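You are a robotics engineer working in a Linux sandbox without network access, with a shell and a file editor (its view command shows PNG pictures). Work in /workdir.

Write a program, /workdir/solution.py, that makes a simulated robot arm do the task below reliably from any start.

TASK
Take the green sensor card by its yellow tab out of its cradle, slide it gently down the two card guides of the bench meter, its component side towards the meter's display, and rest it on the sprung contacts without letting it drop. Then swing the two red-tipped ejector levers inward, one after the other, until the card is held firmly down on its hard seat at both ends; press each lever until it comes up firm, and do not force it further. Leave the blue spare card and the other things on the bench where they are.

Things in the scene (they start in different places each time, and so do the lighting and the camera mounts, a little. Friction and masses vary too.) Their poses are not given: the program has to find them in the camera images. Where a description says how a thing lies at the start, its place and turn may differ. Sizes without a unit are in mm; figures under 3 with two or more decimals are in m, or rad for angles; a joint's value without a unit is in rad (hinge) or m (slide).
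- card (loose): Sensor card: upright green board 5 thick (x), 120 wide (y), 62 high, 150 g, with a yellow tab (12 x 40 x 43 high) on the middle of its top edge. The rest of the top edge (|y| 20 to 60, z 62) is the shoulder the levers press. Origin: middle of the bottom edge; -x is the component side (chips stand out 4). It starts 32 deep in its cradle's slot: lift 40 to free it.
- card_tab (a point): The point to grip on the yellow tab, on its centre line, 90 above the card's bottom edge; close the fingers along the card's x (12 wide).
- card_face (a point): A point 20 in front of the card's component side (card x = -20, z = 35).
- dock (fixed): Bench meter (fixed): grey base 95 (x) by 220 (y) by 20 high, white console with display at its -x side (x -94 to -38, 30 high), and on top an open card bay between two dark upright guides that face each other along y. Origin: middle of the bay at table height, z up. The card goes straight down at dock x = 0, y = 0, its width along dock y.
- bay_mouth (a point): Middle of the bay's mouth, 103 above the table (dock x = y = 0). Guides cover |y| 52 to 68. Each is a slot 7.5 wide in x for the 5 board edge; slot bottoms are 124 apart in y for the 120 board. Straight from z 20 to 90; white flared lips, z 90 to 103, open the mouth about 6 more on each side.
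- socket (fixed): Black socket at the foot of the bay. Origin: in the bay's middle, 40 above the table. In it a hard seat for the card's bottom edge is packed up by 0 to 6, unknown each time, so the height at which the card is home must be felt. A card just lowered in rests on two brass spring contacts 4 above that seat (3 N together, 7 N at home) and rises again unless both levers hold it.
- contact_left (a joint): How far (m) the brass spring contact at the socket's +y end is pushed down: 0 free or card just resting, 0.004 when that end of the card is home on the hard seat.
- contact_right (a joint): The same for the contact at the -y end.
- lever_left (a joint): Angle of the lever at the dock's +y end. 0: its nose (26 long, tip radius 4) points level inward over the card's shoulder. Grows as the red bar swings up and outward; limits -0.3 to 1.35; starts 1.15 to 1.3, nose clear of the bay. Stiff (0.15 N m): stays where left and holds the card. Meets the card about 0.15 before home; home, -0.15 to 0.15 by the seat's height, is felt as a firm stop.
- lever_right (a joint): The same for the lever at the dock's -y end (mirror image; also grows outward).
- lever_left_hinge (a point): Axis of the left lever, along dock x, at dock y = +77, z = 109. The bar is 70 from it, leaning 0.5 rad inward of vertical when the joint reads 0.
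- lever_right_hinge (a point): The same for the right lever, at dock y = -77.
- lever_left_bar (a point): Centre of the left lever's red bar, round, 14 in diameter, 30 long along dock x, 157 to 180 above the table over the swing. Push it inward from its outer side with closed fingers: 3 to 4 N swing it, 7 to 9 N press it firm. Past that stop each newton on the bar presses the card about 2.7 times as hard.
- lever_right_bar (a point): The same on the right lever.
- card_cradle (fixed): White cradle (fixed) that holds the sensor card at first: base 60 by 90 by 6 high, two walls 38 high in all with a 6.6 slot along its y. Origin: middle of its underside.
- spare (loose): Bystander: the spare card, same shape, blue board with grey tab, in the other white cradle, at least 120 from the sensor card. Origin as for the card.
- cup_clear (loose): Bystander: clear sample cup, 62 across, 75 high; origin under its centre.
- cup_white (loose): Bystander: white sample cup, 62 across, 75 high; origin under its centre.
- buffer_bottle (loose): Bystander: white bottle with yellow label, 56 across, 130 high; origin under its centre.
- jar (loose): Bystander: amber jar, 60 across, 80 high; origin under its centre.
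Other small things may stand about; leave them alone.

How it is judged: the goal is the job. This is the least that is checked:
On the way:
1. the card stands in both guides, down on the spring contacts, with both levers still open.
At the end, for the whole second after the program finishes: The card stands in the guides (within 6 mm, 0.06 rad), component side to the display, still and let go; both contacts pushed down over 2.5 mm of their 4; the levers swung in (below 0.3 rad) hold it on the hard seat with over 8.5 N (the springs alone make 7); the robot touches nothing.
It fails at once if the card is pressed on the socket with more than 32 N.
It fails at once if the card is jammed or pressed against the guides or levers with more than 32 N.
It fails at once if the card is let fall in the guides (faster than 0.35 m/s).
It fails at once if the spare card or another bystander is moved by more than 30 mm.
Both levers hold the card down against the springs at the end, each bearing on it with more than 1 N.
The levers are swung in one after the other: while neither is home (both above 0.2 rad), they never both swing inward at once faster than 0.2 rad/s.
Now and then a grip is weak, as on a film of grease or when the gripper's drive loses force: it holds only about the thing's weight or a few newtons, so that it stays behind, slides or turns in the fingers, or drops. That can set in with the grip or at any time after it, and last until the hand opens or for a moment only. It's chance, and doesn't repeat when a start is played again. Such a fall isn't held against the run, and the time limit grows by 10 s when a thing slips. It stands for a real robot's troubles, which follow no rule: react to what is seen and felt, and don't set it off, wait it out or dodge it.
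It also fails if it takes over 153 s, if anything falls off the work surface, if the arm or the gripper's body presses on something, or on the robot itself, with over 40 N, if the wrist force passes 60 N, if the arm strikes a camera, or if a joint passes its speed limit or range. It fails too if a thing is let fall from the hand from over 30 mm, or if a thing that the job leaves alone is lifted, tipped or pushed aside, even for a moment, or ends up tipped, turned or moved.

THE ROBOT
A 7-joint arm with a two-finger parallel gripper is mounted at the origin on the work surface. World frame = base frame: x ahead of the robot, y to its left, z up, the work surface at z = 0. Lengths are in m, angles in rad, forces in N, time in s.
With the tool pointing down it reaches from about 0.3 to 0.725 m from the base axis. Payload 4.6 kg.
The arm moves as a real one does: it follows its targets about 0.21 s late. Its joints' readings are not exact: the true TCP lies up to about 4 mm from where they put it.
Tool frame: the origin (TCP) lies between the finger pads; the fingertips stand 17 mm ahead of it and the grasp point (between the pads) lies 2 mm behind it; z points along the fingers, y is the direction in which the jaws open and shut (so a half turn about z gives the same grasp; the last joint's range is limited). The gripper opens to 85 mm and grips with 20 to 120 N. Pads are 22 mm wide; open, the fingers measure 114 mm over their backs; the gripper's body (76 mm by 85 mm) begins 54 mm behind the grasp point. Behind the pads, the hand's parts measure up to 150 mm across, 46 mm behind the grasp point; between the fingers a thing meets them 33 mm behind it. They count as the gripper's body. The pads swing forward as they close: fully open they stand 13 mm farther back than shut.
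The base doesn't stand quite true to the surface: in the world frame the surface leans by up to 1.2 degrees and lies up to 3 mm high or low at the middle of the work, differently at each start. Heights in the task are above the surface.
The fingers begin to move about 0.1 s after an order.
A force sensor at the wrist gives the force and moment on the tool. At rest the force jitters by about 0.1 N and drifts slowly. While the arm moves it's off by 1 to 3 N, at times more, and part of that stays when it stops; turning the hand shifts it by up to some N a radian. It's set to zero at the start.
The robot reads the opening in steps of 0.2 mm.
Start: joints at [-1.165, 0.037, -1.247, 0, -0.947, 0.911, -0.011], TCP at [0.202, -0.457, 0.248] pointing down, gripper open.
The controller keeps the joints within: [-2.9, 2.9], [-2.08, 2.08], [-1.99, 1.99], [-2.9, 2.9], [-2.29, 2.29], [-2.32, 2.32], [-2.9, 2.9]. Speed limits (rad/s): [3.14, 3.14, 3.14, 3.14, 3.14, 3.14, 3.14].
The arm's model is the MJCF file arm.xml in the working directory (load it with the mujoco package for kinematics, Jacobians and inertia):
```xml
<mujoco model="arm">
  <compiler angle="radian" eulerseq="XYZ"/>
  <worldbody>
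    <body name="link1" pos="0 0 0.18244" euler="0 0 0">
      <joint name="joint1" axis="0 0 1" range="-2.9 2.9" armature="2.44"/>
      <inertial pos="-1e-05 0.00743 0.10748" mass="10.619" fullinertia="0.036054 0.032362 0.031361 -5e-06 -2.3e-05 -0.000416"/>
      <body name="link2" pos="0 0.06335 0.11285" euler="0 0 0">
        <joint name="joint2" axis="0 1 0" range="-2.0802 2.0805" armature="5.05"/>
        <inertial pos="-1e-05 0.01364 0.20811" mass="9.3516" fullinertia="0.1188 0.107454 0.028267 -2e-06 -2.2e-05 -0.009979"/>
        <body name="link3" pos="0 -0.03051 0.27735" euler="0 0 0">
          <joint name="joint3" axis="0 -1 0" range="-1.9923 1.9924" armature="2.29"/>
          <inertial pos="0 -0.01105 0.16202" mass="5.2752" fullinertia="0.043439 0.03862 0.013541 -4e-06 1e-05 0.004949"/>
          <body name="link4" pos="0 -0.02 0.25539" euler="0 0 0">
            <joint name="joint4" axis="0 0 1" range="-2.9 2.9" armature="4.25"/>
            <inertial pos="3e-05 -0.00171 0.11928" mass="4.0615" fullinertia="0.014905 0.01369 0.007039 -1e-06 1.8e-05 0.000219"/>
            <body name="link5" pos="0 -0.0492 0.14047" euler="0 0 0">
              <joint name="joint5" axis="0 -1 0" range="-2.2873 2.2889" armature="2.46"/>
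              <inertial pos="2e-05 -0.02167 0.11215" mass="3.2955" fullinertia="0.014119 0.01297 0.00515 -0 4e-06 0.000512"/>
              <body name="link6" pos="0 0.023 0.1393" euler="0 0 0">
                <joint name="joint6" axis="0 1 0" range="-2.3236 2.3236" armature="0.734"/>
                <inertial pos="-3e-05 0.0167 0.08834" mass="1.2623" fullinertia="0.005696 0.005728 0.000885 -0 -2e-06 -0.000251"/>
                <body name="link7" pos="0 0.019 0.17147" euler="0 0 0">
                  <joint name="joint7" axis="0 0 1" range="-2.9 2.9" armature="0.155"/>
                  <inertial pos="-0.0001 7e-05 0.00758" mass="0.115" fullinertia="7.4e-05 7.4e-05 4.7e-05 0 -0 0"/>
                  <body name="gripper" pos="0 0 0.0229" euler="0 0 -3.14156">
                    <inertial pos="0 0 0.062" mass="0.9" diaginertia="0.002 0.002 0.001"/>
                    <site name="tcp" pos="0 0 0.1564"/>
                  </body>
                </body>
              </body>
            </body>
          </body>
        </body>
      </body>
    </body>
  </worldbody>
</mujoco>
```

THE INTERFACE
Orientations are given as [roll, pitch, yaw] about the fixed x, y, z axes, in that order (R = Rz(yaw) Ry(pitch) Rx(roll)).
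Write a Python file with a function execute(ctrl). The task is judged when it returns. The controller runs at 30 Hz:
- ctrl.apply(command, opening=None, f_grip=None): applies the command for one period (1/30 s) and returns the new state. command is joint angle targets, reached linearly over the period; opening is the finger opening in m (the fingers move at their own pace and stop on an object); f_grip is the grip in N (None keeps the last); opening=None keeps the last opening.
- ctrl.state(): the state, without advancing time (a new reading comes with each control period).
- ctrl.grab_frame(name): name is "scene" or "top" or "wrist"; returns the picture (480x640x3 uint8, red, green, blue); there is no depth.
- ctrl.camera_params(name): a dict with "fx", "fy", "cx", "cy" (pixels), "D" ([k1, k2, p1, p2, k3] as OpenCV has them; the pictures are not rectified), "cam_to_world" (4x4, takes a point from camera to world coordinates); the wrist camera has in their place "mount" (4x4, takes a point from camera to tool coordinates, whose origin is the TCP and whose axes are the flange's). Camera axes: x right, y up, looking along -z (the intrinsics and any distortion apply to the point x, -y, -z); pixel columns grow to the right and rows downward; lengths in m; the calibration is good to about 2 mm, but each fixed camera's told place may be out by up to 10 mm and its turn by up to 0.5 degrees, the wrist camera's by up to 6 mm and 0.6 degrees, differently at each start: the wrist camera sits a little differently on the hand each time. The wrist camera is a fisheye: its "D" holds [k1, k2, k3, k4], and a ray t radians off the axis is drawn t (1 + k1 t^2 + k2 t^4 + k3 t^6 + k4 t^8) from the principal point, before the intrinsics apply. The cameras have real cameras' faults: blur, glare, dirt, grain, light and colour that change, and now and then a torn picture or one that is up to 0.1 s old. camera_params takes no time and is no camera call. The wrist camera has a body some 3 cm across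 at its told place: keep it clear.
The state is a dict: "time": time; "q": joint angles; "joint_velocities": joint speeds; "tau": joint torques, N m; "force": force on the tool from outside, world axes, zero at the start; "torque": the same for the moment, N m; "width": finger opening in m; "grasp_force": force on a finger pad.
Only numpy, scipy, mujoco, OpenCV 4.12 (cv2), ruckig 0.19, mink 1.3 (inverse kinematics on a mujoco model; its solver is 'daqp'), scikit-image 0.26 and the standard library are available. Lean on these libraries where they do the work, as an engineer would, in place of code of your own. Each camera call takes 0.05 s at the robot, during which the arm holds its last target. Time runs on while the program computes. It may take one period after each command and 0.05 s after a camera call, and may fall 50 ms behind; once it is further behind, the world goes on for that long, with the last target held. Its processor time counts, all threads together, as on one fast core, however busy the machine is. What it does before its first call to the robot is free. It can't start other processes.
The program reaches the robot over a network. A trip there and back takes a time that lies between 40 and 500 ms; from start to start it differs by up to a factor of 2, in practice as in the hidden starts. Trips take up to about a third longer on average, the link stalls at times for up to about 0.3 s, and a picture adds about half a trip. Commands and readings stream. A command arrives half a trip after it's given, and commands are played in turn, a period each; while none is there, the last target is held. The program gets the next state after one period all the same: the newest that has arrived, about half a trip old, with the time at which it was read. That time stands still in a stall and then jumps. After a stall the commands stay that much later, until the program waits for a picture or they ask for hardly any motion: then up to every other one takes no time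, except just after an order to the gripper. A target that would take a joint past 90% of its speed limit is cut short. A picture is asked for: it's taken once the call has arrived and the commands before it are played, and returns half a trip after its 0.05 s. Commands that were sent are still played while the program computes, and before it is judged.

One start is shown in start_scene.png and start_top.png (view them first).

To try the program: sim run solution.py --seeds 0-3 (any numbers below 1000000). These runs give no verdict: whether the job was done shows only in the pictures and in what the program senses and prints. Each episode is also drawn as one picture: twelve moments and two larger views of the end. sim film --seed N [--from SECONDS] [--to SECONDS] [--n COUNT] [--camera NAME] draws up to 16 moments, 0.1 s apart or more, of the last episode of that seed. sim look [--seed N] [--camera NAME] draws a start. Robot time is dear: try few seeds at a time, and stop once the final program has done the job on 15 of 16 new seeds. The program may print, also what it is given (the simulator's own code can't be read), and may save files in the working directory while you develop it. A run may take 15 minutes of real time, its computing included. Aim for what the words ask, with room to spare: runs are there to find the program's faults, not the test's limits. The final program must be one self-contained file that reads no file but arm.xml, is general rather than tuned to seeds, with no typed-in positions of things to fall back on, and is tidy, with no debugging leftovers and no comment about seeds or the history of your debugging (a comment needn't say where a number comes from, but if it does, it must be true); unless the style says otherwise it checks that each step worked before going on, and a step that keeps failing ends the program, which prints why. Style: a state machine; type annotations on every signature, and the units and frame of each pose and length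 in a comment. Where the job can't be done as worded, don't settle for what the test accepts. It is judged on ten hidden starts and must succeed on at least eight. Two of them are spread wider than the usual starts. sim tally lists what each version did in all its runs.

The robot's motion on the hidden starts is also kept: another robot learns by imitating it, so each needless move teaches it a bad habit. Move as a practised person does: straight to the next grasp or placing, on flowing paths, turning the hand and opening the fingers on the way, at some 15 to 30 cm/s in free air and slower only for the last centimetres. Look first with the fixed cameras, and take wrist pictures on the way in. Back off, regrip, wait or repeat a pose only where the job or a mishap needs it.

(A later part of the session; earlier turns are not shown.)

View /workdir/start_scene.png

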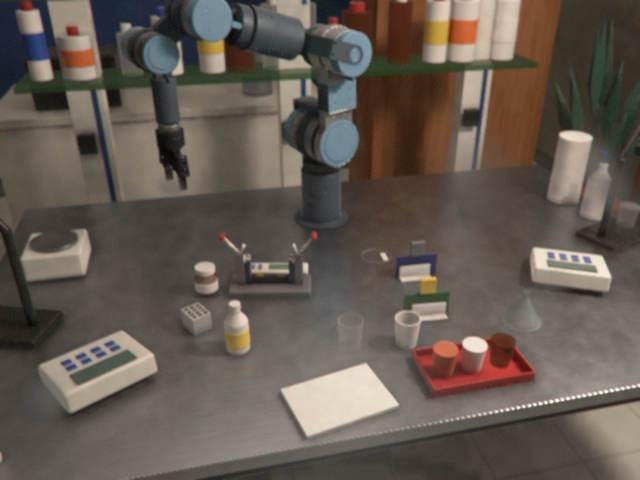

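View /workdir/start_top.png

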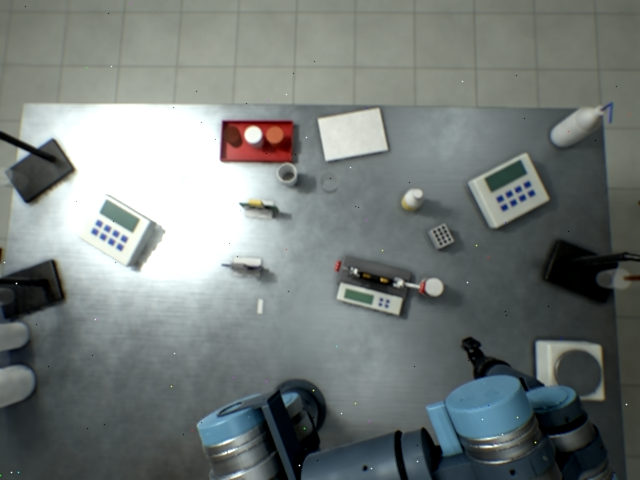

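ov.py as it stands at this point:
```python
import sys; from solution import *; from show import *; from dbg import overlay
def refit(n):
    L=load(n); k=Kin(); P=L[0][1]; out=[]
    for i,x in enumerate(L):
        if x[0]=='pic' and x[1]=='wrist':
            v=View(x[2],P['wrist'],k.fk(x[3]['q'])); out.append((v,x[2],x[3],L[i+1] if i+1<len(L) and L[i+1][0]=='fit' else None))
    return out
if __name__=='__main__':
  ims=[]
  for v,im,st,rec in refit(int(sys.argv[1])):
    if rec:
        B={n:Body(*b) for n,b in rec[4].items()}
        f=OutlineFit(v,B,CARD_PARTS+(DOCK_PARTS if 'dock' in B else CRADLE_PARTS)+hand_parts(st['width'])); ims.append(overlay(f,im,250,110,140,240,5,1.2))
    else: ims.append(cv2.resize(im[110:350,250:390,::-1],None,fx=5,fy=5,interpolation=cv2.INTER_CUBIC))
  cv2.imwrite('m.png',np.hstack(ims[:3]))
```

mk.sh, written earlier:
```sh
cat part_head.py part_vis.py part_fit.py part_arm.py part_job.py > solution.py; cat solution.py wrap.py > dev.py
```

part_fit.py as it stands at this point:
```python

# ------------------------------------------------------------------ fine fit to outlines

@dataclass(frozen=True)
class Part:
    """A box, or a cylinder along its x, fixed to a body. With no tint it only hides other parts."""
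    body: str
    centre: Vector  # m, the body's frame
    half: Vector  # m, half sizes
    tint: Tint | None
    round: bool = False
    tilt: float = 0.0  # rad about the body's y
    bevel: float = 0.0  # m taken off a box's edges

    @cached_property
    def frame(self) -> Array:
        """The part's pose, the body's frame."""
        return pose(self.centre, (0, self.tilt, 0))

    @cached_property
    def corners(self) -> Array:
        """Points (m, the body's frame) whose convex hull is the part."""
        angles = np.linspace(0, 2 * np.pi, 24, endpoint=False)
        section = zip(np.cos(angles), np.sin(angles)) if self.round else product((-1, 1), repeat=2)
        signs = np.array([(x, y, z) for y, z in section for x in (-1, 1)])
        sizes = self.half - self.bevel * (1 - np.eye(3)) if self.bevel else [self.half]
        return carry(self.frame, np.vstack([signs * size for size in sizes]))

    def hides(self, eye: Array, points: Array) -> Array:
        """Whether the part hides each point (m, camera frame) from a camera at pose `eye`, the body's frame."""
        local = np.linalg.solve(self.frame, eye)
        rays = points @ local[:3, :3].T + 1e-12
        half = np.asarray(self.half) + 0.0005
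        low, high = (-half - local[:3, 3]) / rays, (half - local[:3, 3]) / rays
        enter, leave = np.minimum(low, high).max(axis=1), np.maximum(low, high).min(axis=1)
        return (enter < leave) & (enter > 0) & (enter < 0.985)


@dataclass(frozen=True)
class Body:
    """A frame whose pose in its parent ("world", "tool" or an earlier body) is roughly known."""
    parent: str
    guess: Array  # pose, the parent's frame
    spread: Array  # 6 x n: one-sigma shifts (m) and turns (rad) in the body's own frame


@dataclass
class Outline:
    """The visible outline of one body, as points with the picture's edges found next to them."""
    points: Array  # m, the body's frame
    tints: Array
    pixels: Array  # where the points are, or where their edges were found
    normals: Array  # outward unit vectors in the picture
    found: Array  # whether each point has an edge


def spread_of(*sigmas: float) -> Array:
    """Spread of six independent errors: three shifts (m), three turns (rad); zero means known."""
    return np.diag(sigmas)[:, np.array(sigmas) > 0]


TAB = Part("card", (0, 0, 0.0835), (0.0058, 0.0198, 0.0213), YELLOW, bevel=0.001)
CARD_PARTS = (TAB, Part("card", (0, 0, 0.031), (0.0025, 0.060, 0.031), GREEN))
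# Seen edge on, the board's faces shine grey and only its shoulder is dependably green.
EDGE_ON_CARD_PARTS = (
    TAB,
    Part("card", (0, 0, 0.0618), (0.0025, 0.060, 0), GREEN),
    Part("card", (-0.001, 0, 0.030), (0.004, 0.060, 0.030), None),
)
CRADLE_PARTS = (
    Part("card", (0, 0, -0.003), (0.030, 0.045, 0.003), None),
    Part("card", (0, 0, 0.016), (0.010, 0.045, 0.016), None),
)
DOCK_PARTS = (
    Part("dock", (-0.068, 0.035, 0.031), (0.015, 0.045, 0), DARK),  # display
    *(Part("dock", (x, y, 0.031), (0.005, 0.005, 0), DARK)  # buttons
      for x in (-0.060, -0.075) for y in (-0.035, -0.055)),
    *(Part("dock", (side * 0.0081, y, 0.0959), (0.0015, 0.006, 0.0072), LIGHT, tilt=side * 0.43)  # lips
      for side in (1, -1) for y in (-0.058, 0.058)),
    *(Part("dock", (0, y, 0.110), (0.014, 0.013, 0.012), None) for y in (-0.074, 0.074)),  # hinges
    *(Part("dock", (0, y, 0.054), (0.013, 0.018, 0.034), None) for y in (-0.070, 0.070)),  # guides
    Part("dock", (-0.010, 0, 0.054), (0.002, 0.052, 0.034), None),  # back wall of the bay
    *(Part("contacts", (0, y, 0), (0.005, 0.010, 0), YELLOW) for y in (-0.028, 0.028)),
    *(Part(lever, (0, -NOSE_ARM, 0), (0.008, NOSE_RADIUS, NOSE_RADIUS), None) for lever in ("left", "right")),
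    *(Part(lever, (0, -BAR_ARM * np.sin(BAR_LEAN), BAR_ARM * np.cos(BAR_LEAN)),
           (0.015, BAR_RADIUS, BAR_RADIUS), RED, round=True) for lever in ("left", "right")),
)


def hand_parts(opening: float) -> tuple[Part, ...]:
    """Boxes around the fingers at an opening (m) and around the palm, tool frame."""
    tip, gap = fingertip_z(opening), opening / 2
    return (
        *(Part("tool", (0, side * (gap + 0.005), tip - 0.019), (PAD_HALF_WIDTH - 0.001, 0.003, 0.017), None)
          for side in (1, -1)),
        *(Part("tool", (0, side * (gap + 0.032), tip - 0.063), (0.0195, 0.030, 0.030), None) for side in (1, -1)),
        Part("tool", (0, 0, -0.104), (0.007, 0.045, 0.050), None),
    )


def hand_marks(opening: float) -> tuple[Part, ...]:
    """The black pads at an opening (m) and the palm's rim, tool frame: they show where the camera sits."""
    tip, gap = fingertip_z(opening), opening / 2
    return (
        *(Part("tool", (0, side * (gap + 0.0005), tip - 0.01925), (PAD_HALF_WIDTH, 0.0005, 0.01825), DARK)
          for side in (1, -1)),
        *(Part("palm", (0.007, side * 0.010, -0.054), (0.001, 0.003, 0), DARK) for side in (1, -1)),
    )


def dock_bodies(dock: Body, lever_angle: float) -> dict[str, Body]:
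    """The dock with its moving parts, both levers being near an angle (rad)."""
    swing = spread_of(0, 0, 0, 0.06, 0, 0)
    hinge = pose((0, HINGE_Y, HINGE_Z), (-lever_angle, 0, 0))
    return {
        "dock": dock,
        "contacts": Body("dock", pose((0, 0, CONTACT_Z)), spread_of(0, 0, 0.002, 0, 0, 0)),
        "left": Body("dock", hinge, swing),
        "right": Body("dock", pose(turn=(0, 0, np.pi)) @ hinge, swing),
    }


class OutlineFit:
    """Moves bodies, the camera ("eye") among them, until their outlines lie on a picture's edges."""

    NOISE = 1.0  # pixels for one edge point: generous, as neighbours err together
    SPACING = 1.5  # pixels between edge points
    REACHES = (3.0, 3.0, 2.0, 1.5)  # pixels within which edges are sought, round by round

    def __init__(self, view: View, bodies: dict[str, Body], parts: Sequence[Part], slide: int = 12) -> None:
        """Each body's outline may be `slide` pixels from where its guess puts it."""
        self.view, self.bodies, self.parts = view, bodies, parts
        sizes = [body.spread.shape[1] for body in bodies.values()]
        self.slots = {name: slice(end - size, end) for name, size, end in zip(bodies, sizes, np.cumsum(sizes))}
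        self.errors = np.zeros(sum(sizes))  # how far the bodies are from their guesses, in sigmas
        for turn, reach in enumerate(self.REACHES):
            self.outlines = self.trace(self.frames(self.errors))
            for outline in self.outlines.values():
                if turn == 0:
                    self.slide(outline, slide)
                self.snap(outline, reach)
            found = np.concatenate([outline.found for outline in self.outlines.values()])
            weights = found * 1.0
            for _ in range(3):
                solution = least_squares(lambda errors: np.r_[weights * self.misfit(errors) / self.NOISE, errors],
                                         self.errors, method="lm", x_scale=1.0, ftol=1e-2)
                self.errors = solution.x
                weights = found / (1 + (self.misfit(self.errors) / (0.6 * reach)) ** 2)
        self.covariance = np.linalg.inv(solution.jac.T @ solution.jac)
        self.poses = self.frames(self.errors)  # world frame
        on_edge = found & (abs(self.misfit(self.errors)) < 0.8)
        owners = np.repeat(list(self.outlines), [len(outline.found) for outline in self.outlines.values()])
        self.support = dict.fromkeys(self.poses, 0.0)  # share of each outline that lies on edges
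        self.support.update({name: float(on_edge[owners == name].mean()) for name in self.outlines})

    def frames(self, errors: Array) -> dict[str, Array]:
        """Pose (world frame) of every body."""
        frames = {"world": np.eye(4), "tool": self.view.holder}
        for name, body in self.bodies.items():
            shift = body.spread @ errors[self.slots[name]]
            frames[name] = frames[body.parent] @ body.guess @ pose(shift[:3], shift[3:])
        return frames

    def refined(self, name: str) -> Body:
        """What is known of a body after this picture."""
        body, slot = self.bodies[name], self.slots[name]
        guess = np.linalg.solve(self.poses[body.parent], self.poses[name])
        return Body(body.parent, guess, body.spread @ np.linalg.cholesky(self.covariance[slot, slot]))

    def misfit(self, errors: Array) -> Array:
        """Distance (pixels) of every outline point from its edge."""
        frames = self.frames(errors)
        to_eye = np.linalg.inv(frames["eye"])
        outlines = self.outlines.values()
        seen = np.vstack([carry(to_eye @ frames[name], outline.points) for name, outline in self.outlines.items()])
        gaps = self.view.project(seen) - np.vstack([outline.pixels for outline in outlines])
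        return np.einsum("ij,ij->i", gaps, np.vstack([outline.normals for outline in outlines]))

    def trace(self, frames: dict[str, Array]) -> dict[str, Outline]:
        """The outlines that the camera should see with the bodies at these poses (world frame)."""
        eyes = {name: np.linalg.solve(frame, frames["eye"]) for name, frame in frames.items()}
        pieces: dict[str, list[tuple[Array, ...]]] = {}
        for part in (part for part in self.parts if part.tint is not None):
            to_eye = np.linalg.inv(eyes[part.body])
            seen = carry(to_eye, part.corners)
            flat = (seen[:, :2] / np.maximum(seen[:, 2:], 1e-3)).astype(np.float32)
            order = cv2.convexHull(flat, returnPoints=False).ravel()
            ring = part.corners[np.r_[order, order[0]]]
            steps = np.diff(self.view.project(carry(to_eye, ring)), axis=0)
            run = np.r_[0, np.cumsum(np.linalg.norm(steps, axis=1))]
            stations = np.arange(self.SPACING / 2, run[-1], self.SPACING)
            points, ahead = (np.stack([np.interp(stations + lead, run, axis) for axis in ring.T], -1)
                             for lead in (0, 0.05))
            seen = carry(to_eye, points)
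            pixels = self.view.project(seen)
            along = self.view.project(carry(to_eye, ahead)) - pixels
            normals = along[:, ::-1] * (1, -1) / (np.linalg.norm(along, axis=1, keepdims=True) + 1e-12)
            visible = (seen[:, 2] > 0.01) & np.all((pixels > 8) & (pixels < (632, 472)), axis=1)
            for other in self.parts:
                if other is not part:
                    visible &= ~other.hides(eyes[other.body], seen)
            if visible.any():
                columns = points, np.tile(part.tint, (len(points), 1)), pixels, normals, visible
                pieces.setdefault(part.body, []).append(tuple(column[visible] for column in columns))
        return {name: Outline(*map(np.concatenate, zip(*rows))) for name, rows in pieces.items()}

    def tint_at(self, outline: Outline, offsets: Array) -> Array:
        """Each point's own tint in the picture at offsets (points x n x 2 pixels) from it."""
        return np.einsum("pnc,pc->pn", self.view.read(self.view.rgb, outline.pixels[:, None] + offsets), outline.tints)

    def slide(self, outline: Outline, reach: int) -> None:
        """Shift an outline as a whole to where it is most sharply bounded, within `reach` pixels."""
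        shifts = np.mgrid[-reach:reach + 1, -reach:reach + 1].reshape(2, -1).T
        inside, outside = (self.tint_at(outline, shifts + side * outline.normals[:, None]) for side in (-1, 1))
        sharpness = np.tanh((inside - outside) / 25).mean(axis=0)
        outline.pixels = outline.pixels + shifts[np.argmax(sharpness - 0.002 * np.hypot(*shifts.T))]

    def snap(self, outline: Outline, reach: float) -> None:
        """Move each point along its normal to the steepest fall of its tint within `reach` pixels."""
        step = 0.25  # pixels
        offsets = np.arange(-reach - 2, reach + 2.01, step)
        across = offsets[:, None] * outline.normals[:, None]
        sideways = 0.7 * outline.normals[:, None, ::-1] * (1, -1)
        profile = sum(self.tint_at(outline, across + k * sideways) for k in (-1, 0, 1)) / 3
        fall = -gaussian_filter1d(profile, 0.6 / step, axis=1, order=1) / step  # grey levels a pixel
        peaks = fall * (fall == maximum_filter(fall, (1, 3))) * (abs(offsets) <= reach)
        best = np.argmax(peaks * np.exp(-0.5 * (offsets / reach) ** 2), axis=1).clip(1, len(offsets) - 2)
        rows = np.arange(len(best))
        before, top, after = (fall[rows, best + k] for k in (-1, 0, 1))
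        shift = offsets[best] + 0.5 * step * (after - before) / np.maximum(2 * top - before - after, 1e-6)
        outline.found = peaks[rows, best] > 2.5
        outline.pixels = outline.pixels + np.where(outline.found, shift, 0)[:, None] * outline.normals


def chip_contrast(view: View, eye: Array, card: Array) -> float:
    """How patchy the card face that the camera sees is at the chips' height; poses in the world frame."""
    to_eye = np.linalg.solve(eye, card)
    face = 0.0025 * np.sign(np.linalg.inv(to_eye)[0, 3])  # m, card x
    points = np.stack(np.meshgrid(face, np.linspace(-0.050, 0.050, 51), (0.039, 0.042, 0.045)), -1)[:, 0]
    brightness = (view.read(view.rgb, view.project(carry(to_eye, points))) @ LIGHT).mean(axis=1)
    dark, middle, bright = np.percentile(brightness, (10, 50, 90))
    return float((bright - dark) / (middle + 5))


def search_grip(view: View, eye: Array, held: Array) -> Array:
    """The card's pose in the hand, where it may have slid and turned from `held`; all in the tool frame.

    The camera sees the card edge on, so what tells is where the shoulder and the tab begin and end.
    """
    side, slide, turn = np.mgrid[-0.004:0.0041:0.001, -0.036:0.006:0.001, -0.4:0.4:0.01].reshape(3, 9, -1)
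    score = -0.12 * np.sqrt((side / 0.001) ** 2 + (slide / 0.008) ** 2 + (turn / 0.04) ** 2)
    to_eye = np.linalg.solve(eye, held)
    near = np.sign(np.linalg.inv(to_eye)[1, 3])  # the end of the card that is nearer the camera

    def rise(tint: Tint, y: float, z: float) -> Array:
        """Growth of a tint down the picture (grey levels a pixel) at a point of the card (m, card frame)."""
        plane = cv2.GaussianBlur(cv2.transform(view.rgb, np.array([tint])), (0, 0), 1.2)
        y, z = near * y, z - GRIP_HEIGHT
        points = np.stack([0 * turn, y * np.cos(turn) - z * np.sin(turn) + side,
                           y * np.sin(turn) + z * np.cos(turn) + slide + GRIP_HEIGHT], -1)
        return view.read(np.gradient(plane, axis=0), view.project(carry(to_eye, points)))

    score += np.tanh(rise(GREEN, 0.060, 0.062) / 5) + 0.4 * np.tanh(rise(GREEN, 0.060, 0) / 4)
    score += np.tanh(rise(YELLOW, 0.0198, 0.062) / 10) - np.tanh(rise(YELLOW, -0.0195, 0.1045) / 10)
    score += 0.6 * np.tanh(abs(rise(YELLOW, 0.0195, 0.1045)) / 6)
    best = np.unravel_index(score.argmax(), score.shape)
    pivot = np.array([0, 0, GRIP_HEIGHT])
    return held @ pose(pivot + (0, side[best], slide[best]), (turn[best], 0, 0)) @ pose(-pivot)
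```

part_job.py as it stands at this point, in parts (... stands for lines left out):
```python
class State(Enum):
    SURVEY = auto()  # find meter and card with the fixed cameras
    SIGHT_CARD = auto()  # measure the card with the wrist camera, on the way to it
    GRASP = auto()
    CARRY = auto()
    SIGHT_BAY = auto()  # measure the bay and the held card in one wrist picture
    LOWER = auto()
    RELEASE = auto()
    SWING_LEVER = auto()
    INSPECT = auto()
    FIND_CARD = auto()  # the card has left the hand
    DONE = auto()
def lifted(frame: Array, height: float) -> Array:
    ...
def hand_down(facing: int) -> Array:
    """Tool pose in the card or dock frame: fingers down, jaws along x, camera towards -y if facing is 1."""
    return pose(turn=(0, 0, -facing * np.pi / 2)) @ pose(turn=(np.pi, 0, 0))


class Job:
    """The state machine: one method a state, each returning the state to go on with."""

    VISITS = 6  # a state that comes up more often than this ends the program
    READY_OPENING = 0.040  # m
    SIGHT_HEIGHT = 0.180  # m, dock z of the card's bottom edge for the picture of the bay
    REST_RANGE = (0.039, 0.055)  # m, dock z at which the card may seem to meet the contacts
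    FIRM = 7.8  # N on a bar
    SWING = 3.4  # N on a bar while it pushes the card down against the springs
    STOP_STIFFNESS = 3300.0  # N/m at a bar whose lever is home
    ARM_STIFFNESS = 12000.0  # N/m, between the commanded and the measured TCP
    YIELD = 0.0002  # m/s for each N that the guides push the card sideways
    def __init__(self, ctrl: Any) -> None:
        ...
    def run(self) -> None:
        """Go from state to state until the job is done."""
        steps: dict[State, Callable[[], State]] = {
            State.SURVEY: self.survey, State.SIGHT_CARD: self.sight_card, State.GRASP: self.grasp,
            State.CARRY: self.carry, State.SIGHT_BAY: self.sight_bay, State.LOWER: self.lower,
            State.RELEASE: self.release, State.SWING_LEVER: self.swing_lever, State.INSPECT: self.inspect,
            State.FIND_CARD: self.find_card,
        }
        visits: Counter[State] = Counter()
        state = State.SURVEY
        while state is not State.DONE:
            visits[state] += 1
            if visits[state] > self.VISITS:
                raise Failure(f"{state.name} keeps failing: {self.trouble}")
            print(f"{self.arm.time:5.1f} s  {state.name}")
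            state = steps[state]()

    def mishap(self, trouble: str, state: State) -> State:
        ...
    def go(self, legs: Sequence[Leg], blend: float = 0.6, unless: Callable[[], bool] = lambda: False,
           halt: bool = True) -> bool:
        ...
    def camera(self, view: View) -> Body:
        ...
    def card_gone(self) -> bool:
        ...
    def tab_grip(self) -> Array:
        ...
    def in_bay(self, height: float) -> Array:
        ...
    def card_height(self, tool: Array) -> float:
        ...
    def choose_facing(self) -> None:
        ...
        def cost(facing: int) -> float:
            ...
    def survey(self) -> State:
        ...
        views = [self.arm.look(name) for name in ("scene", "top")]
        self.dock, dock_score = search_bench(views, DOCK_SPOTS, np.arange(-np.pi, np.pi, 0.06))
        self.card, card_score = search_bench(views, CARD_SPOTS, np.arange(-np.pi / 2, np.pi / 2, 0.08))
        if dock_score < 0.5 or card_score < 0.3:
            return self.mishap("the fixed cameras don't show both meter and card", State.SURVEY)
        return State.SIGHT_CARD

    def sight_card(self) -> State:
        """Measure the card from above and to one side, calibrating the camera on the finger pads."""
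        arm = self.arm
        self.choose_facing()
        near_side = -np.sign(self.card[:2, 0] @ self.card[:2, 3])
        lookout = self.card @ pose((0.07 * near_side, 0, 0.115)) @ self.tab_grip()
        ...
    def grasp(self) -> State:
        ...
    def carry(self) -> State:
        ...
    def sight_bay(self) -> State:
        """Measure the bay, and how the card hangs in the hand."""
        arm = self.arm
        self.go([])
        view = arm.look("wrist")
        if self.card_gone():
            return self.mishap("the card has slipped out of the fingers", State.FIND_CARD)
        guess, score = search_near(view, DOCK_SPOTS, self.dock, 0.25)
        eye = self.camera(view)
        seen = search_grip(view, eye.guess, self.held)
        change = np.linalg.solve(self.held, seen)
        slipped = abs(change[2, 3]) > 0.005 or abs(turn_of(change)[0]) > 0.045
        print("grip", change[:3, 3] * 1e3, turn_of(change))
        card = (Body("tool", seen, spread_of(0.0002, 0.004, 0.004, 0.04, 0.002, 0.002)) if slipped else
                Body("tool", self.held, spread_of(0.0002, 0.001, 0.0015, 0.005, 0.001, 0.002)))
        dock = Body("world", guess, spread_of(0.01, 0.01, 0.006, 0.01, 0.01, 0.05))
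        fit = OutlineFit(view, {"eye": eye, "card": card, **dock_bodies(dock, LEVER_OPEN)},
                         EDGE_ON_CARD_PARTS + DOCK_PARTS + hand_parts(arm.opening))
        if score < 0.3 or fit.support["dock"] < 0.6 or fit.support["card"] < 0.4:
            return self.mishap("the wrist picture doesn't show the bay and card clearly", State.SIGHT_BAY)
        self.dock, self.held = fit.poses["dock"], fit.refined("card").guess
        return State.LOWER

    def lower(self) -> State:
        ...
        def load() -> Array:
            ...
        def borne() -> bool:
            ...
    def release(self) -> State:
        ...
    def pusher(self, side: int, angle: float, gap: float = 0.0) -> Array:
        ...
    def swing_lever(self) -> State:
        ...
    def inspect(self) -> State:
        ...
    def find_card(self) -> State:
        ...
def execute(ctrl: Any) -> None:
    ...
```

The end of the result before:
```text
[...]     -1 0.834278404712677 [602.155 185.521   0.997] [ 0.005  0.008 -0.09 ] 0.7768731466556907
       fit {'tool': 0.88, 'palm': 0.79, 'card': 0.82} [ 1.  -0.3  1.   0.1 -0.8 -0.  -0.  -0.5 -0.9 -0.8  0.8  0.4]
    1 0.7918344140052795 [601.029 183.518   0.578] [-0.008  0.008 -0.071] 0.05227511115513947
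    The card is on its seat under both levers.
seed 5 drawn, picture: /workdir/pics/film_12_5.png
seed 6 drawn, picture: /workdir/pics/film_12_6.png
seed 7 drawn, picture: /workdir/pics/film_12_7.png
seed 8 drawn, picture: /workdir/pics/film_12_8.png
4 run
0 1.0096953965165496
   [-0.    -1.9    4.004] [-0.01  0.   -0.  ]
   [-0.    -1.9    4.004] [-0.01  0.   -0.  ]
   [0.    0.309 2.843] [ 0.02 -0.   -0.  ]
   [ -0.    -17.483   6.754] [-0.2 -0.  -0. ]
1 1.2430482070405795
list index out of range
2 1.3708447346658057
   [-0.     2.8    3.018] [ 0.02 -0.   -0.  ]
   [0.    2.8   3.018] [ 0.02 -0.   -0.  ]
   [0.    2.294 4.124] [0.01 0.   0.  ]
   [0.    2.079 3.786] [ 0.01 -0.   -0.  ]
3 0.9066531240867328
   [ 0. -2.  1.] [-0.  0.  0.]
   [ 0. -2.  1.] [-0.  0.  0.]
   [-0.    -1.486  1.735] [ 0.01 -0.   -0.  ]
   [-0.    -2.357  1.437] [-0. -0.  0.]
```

```bash
cd /workdir; python - <<'E'
from ov import *
rows=[]
for k in (0,1):
  ims=[]
  for n in (195212,184583,129119,104585):
    v,im,st,rec=refit(n)[k]; B={n:Body(*b) for n,b in rec[4].items()}
    f=OutlineFit(v,B,CARD_PARTS+CRADLE_PARTS+hand_parts(st['width'])+hand_marks(st['width'])); 
    E=np.linalg.inv(f.poses['eye'])@f.poses['card']; print(np.linalg.inv(E)[:3,3])
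    z,y=np.mgrid[.07:0:-.00027,-.065:.065:.00027]
    r=v.read(v.rgb,v.project(carry(E,np.stack([0*y+.0025*(2*k-1),y,z],-1))))
    c=v.project(carry(E,[0,0,.06])).astype(int)
    ims.append(np.vstack([overlay(f,im,c[0]-48,c[1]-55,96,110,5,1.2),cv2.convertScaleAbs(r[...,::-1])[:,:480]]))
  rows.append(np.hstack(ims))
cv2.imwrite('m.png',np.vstack(rows))
E
```

View /workdir/m.png

```text
[-0.07547106 -0.08286747  0.32488902]
[-0.06827457 -0.08463198  0.31914717]
[-0.08392738 -0.07615973  0.32114811]
[-0.04978649 -0.09070478  0.32582239]
[ 0.06415323 -0.08901949  0.33100667]
[ 0.07410311 -0.08735778  0.32183526]
[ 0.0574992  -0.07422517  0.31969304]
[ 0.08956071 -0.08865075  0.32608619]
```

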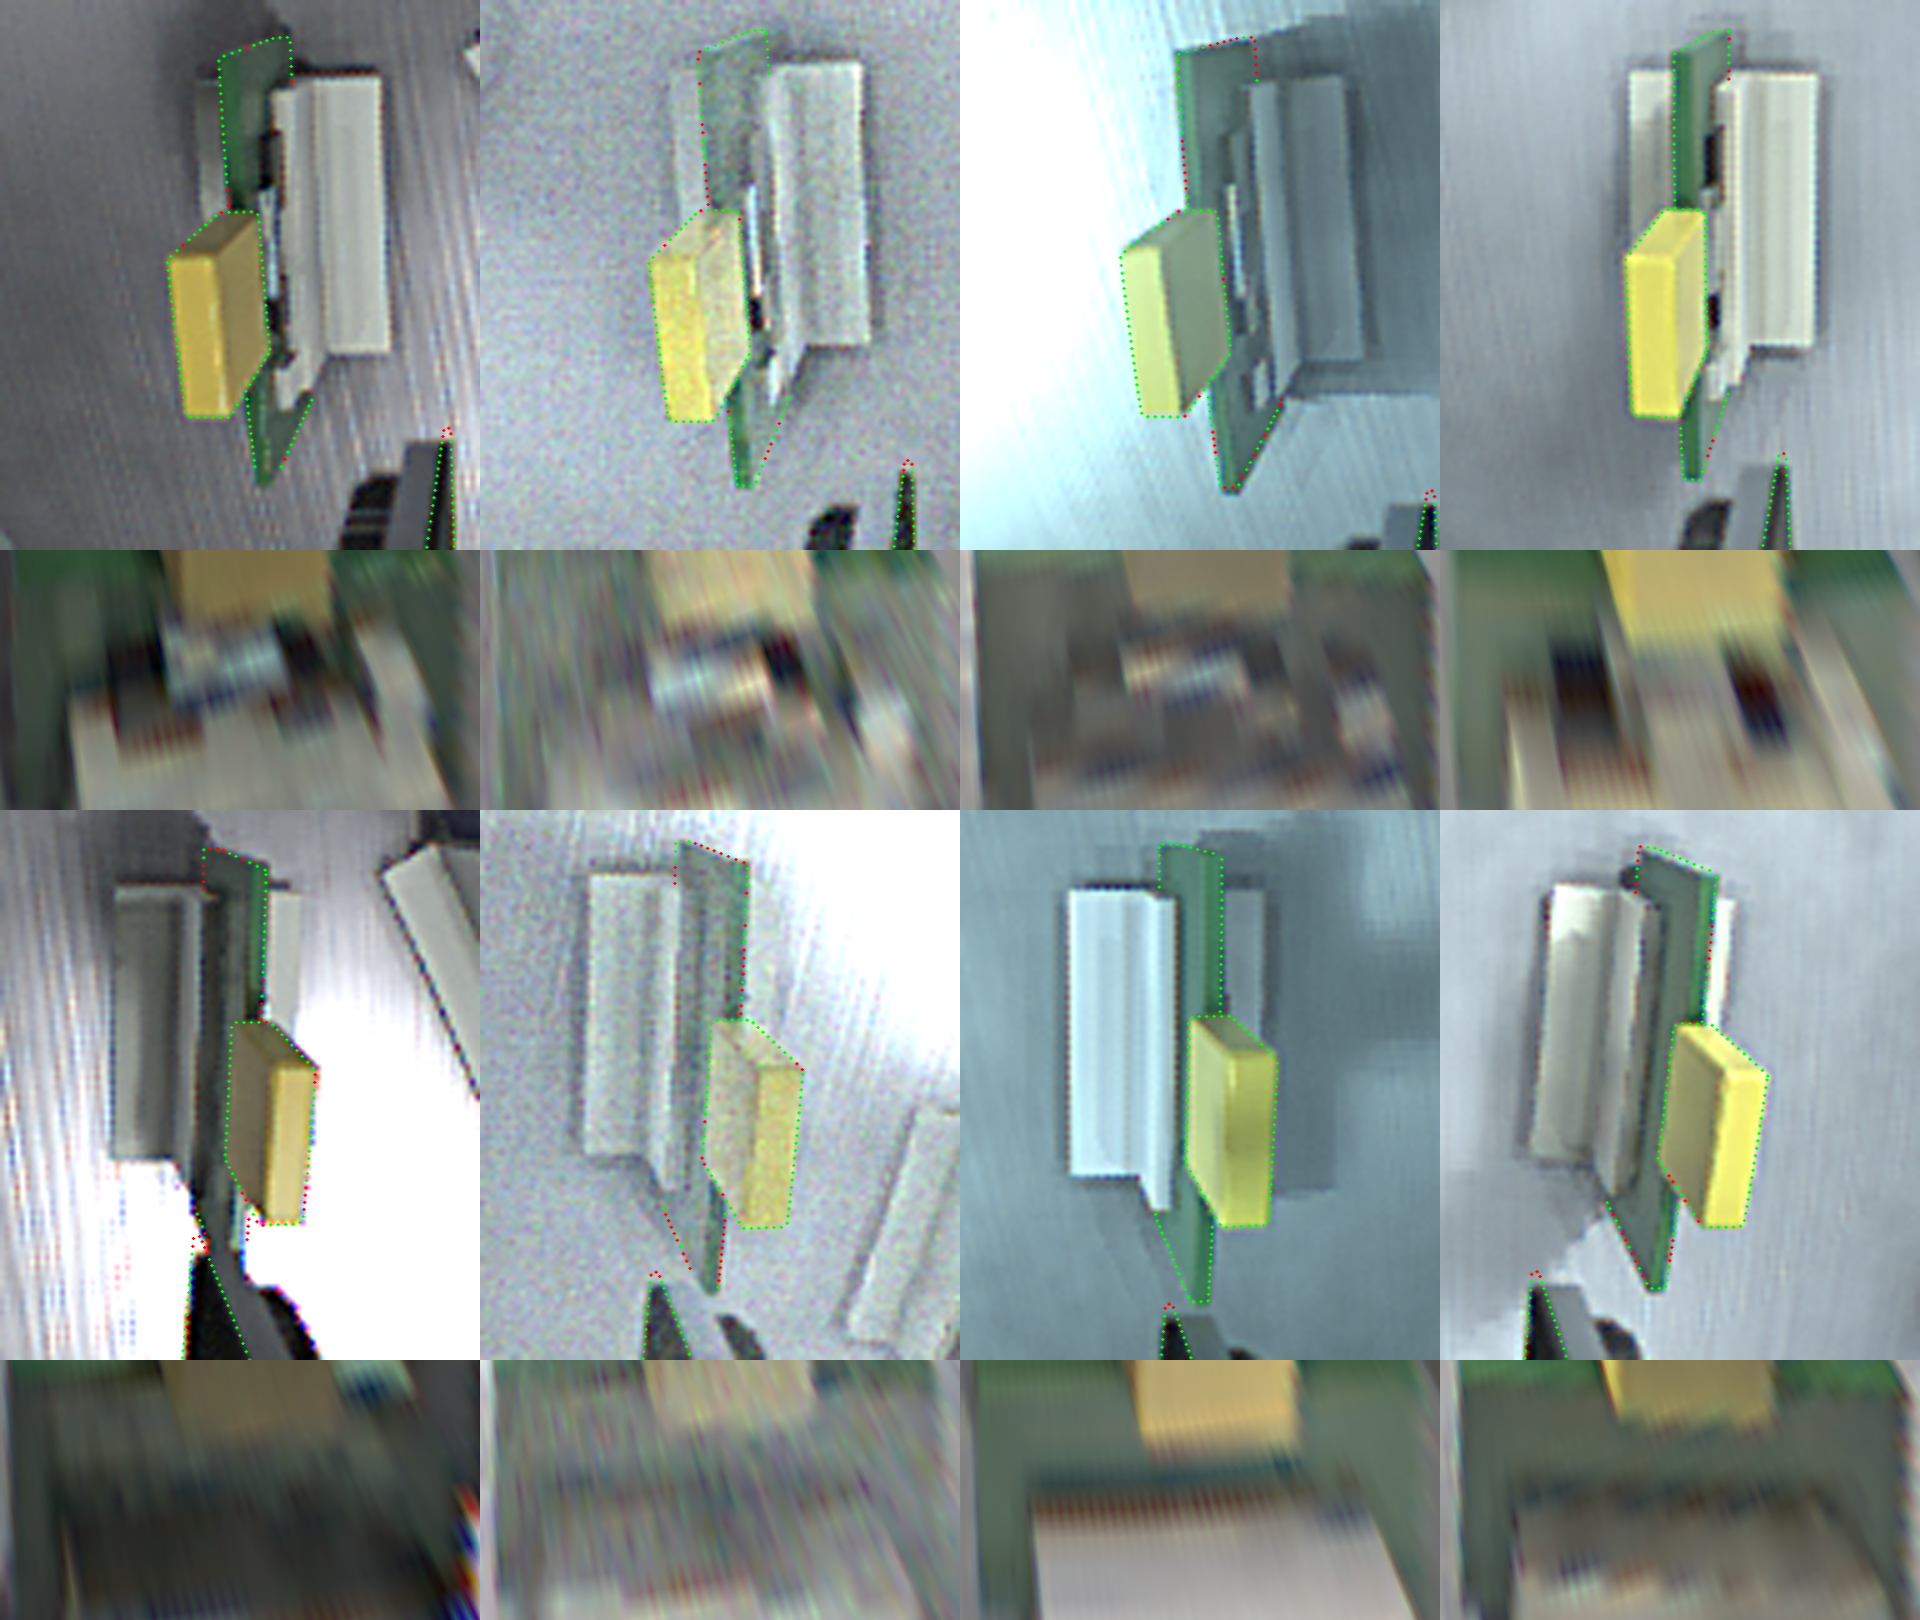

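```bash
cd /workdir; cat > cal3.py <<'E'
from ov import *
np.set_printoptions(precision=2,suppress=True,linewidth=200)
D=[[refit(n)[k] for k in (0,1)] for n in (195212,184583,129119,104585)]
G=np.array(GREEN);K=np.array(DARK)
def run(parts,extra={}):
    Z=[];fs=[]
    for d in D:
        row=[]
        for v,im,st,rec in d:
            B={n:Body(*b) for n,b in rec[4].items()}|extra
            f=OutlineFit(v,B,parts+hand_parts(st['width'])+hand_marks(st['width'])); C=f.poses['card']; row.append(np.r_[carry(C,[0,0,.09])*1e3,turn_of(C)*57.3]); fs.append(f)
        Z.append(row)
    Z=np.array(Z); d=Z[:,0]-Z[:,1]; print('  z',(Z[:,:,2]-96).ravel(),'rms diff',np.sqrt((d**2).mean(0)),'sup',np.array([f.support['card'] for f in fs])); return fs
for k in (0,.15,.3,.6):
    print(k); fs=run((TAB,Part("card",(0,0,.031),(.0025,.06,.031),tuple(G+k*K)))+CRADLE_PARTS)
print('shoulder'); run((TAB,Part("card",(0,0,.0618),(.0025,.06,0),GREEN))+CRADLE_PARTS)
for k in (0,.3):
  print('cradle',k); run((TAB,Part("card",(0,0,.031),(.0025,.06,.031),tuple(G+k*K)),Part("cradle",(0,0,0),(.03,.045,0),LIGHT),CRADLE_PARTS[1]),{'cradle':Body('card',np.eye(4),spread_of(.0005,.002,0,0,0,.01))})
fs=run(CARD_PARTS+CRADLE_PARTS)
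def cc(f,zs,p):
    to_eye=np.linalg.solve(f.poses['eye'],f.poses['card']); face=.0025*np.sign(np.linalg.inv(to_eye)[0,3])
    pts=np.stack(np.meshgrid(face,np.linspace(-.046,.046,47),zs),-1)[:,0]; b=(f.view.read(f.view.rgb,f.view.project(carry(to_eye,pts)))@LIGHT).mean(1)
    lo,m,hi=np.percentile(b,(p,50,100-p)); return (hi-lo)/(m+5)
for zs in ((.039,.042,.045),(.040,.042),(.041,.043),(.043,.045)):
  for p in (2,5): print(zs,p,np.array([cc(f,zs,p) for f in fs]).reshape(4,2).T.ravel())
E
python cal3.py
```

```text
0
  z [-0.17 -5.68 -0.92 -3.6  -0.42  1.5  -5.01 -5.43] rms diff [1.45 1.47 3.22 0.51 0.33 0.94] sup [0.94 0.72 0.86 0.66 0.75 1.   0.95 0.82]
0.15
  z [-0.66 -4.86 -1.27 -3.64  0.83  1.53 -5.06 -5.87] rms diff [1.35 1.23 2.47 0.45 0.24 0.56] sup [0.95 0.85 0.89 0.75 0.83 1.   0.97 0.87]
0.3
  z [-1.02 -4.71 -1.86 -3.88  0.83  1.67 -5.08 -6.13] rms diff [1.48 1.2  2.21 0.41 0.18 0.4 ] sup [0.95 0.84 0.9  0.88 0.88 1.   0.97 0.91]
0.6
  z [-1.29 -4.37 -2.73 -4.01  1.33  2.02 -5.2  -6.93] rms diff [1.61 1.19 1.91 0.38 0.14 0.23] sup [0.95 0.87 0.93 0.94 0.94 1.   0.97 0.96]
shoulder
  z [ 0.93 -4.47  0.66 -4.1  -1.24  2.35 -4.62 -5.93] rms diff [1.47 1.66 4.07 0.17 0.17 0.56] sup [0.92 0.81 0.82 0.76 0.83 0.95 0.98 0.91]
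cradle 0
  z [ 0.79 -6.37 -0.2  -1.02  2.69  3.33 -5.24 -5.14] rms diff [0.83 1.8  3.62 0.53 0.26 0.61] sup [0.94 0.76 0.84 0.7  0.71 0.97 0.96 0.8 ]
cradle 0.3
  z [ 0.53 -6.85 -0.82 -1.46  2.33  3.2  -5.34 -5.69] rms diff [1.07 1.9  3.73 0.46 0.28 0.35] sup [0.95 0.72 0.91 0.9  0.91 0.99 0.98 0.91]
  z [-0.17 -5.68 -0.92 -3.6  -0.42  1.5  -5.01 -5.43] rms diff [1.45 1.47 3.22 0.51 0.33 0.94] sup [0.94 0.72 0.86 0.66 0.75 1.   0.95 0.82]
(0.039, 0.042, 0.045) 2 [1.36 0.8  0.5  0.82 0.3  0.21 0.17 0.06]
(0.039, 0.042, 0.045) 5 [1.26 0.73 0.46 0.8  0.27 0.15 0.15 0.06]
(0.04, 0.042) 2 [1.76 0.9  0.6  0.94 0.33 0.25 0.3  0.07]
(0.04, 0.042) 5 [1.62 0.85 0.55 0.91 0.3  0.18 0.22 0.07]
(0.041, 0.043) 2 [1.53 0.88 0.5  0.83 0.31 0.22 0.25 0.05]
(0.041, 0.043) 5 [1.42 0.77 0.46 0.8  0.28 0.16 0.2  0.05]
(0.043, 0.045) 2 [1.39 0.8  0.38 0.72 0.25 0.17 0.13 0.05]
(0.043, 0.045) 5 [1.31 0.72 0.35 0.71 0.23 0.14 0.12 0.05]
```

```bash
cd /workdir; cat > ed.py <<'E'
import re
class F:
    def __init__(s,fn): s.fn=fn; s.s=open(fn).read()
    def __enter__(s): return s
    def __exit__(s,*a): 
        if a[0] is None: open(s.fn,'w').write(s.s)
    def sub(s,a,b):
        assert a in s.s,a; s.s=s.s.replace(a,b)
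    def meth(s,name,new):
        a=s.s.index(f'    def {name}('); m=re.search(r'\n    def |\n\ndef ',s.s[a+5:]); s.s=s.s[:a]+new.rstrip('\n')+'\n'+s.s[a+5+m.start():]
E
python - <<'E'
from ed import F
with F('part_vis.py') as f:
    f.sub('BLUE = ','DARK_GREEN = (-0.97, 0.83, -0.37)\nBLUE = ')
with F('part_fit.py') as f:
    f.sub('(0.0025, 0.060, 0.031), GREEN))','(0.0025, 0.060, 0.031), DARK_GREEN))')
    f.sub('np.linspace(-0.050, 0.050, 51), (0.039, 0.042, 0.045)','np.linspace(-0.046, 0.046, 47), (0.040, 0.042)')
    f.sub('(10, 50, 90)','(5, 50, 95)')
with F('part_job.py') as f:
    f.meth('sight_card','''    def measure_card(self, side: int) -> float | None:
        """Measure the standing card from above its -x or +x side; that face's chip contrast, if it worked."""
        arm = self.arm
        lookout = self.card @ pose((0.075 * side, 0, 0)) @ self.tab_grip()
        self.go([Leg(lifted(lookout, self.LOOKOUT_Z - lookout[2, 3]), FAST, self.READY_OPENING)], blend=0.8)
        view = arm.look("wrist")
        guess, score = search_near(view, CARD_SPOTS, self.card, 0.5)
        bodies = {"eye": self.camera(view), "palm": Body("tool", np.eye(4), spread_of(0, 0, 0, 0, 0, 0)),
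                  "card": Body("world", lifted(guess, 0.006), spread_of(0.01, 0.01, 0.006, 0.01, 0.01, 0.05))}
        fit = OutlineFit(view, bodies, CARD_PARTS + CRADLE_PARTS + hand_parts(arm.opening) + hand_marks(arm.opening))
        if score < 0.3 or fit.support["card"] < 0.6 or fit.support["tool"] < 0.5:
            return None
        self.eye, self.card = fit.refined("eye"), fit.poses["card"]
        print("chips", chip_contrast(view, fit.poses["eye"], self.card))
        return chip_contrast(view, fit.poses["eye"], self.card)

    def sight_card(self) -> State:
        """Measure the card on the way to it, and tell its component side."""
        self.choose_facing()
        side = -1 if self.card[:2, 0] @ self.card[:2, 3] > 0 else 1  # the one towards the robot
        near = self.measure_card(side)
        far = 0.0 if near is None or near > self.CHIPS else self.measure_card(-side)
        if near is None or far is None:
            return self.mishap("the wrist picture doesn't show the card standing", State.SIGHT_CARD)
        if (near > far) != (side < 0):
            self.card = self.card @ pose(turn=(0, 0, np.pi))
        self.choose_facing()
        return State.GRASP
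''')
    f.sub('    SIGHT_HEIGHT =','    LOOKOUT_Z = 0.205  # m, world z of the TCP for the picture of the card: fingertips above the bars\n    CHIPS = 0.42  # chip contrast that a plain face doesn\'t reach\n    SIGHT_HEIGHT =')
    f.sub('abs(change[2, 3]) > 0.005','abs(change[2, 3]) > 0.0065')
    f.sub('0.001, 0.0015, 0.005, 0.001, 0.002','0.001, 0.003, 0.005, 0.001, 0.002')
E
sh mk.sh; echo 2 > data/batch; sim run dev.py --seeds 9-12
```

```text
seed 9: ran (25.87 s, 0.51 s of it while the program computed)
  peaks (forces smoothed over 0.04 s; joint_speed as a share of its limit): {'wrist_N': 7.5, 'joint_speed': 0.35}
  printed:
    log 231790
      0.0 s  SURVEY
      1.4 s  SIGHT_CARD
       fit {'tool': 0.75, 'palm': 0.79, 'card': 0.98} [-0.5  0.   1.3 -0.3 -0.6  0.1  0.1 -0.4 -1.3 -0.3  0.4 -0. ]
    chips 0.8879505198667058
      6.2 s  GRASP
      9.0 s  CARRY
     11.6 s  SIGHT_BAY
    grip [-0.    -0.9   -0.996] [-0.01  0.   -0.  ]
       fit {'card': 0.64, 'dock': 1.0, 'contacts': 1.0, 'left': 0.5, 'right': 0.94} [ 0.3 -0.1  0.  -0.3 -0.8 -0.1 -0.6 -0.4  0.3  0.1 -0.  -0.2 -0.1  0.3 -0.8 -0.2  0.9 -0.8 -0.   0.  -0.1]
     12.8 s  LOWER
    rest 0.050127029023845936 0.04658358533934632 [-0.662  0.51   2.855]
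     21.9 s  RELEASE
     22.6 s  SWING_LEVER
    Stopped: the arm can't reach [ 0.658 -0.276  0.191]
seed 10: ran (45.88 s, 0.72 s of it while the program computed)
  peaks (forces smoothed over 0.04 s; joint_speed as a share of its limit): {'wrist_N': 16.43, 'joint_speed': 0.27}
  printed:
    log 261312
      0.0 s  SURVEY
      0.9 s  SIGHT_CARD
       fit {'tool': 0.84, 'palm': 0.83, 'card': 0.96} [ 1.4 -0.4 -1.1  0.5 -0.2  0.3 -0.7 -0.9 -0.3  0.7  0.7  0.6]
    chips 1.6587751804929378
      5.9 s  GRASP
      8.5 s  CARRY
     11.9 s  SIGHT_BAY
    grip [-0.    -1.9    0.004] [-0.01  0.   -0.  ]
       fit {'card': 0.91, 'dock': 1.0, 'contacts': 1.0, 'left': 0.5, 'right': 0.9} [-0.   0.3  0.5 -0.2 -0.2  0.2 -0.6 -1.9  0.8  0.7 -0.3  0.  -0.8 -0.1 -0.8  0.6  0.6 -1.5 -0.1 -0.1 -0.5]
     12.8 s  LOWER
    rest 0.04719625157022982 0.043538478326781795 [-0.482  0.063  2.605]
     22.1 s  RELEASE
     22.6 s  SWING_LEVER
    lever -1 from 0.14754820899343976 angle -0.04797046677424268 2.635111121863572 6.523295620756738
     32.6 s  SWING_LEVER
    lever 1 from 0.08202953322575732 angle -0.09070351048936262 3.539047027443643 7.45838450169743
     41.9 s  INSPECT
       fit {'dock': 1.0, 'left': 0.82, 'right': 0.87, 'card': 0.94} [ 0.1 -0.   0.1 -0.1 -0.4 -0.2 -0.2 -0.3 -0.2  0.1  0.7 -0.4  0.   0.8  0.8  1.2  0.3 -0.4  0.1 -0.3 -0.1]
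    angles [-0.046 -0.051]
    The card is on its seat under both levers.
seed 11: ran (43.53 s, 0.8 s of it while the program computed)
  peaks (forces smoothed over 0.04 s; joint_speed as a share of its limit): {'wrist_N': 10.15, 'joint_speed': 0.27}
  printed:
    log 234891
      0.0 s  SURVEY
      1.0 s  SIGHT_CARD
       fit {'tool': 0.85, 'palm': 0.77, 'card': 0.99} [-0.2 -1.  -0.9  0.4 -1.   0.1  0.3 -0.5 -1.5 -0.1  0.1 -0. ]
    chips 1.4742053303105958
      5.5 s  GRASP
      8.3 s  CARRY
     11.7 s  SIGHT_BAY
    grip [-0.    -1.1    1.004] [ 0.01  0.   -0.  ]
       fit {'card': 0.75, 'dock': 1.0, 'contacts': 1.0, 'left': 0.86, 'right': 0.94} [-0.2  0.1  0.1 -0.4 -0.9  0.3 -1.9 -1.6  0.2  0.5 -0.7 -0.2  0.1 -0.1 -0.9  0.5 -0.4 -1.1 -0.3 -0.1 -0.8]
     12.6 s  LOWER
    rest 0.04717300760390873 0.04365023895221786 [-0.497  0.153  2.48 ]
     21.9 s  RELEASE
     22.4 s  SWING_LEVER
    lever -1 from 0.1466541877176904 angle 0.005598219415242729 2.637921389739588 6.475763469496327
     30.9 s  SWING_LEVER
    lever 1 from 0.13559821941524272 angle -0.0189801353641584 2.8582503080674346 6.8521237227279626
     39.6 s  INSPECT
       fit {'dock': 0.99, 'contacts': 0.44, 'left': 0.89, 'right': 0.89, 'card': 0.96} [ 0.2 -0.2  0.1 -0.2 -0.4 -0.1 -0.2 -0.4 -0.5 -0.2  0.6 -0.2  0.  -0.4 -0.  -0.7  0.2 -0.3  0.1 -0.1  0.3]
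    angles [0.024 0.003]
    The card is on its seat under both levers.
seed 12: ran (42.0 s, 0.73 s of it while the program computed)
  peaks (forces smoothed over 0.04 s; joint_speed as a share of its limit): {'wrist_N': 15.12, 'joint_speed': 0.31}
  printed:
    log 204684
      0.0 s  SURVEY
      0.9 s  SIGHT_CARD
       fit {'tool': 0.79, 'palm': 0.79, 'card': 0.85} [ 0.2  0.4  2.3 -0.2  0.5  0.4 -0.2 -0.4 -1.1 -0.4 -0.9  0.2]
    chips 0.9639476409269934
      5.6 s  GRASP
      8.2 s  CARRY
     11.0 s  SIGHT_BAY
    grip [ 0.    -2.8   -0.982] [-0.02 -0.    0.  ]
       fit {'card': 0.92, 'dock': 1.0, 'right': 0.91} [-0.4  0.1  0.3 -0.4 -0.9 -0.1 -1.2 -1.6  0.1  0.3 -0.4 -0.5  0.3  0.9 -0.5  0.2 -0.7  0.6  0.   0.  -0.8]
     11.8 s  LOWER
    rest 0.05010938322012621 0.04729642798268464 [-0.486  0.226  3.042]
     19.9 s  RELEASE
     20.4 s  SWING_LEVER
    lever -1 from 0.25564219251629383 angle 0.07620958460970136 2.2059750636829456 6.553989781585823
     29.5 s  SWING_LEVER
    lever 1 from 0.20620958460970135 angle 0.06764365174515131 3.854885050010804 7.8249741645328355
     38.0 s  INSPECT
       fit {'dock': 1.0, 'left': 0.95, 'right': 0.94, 'card': 0.92} [-0.2 -0.2  0.2 -0.   0.3  0.1 -0.3 -0.5  0.2 -0.  -0.9  0.1 -0.  -1.7 -1.4  0.6 -0.4  0.1  0.3  0.2 -0.5]
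    angles [0.101 0.082]
    The card is on its seat under both levers.
seed 9 drawn, picture: /workdir/pics/film_16_9.png
seed 10 drawn, picture: /workdir/pics/film_16_10.png
seed 11 drawn, picture: /workdir/pics/film_16_11.png
seed 12 drawn, picture: /workdir/pics/film_16_12.png
4 run
```

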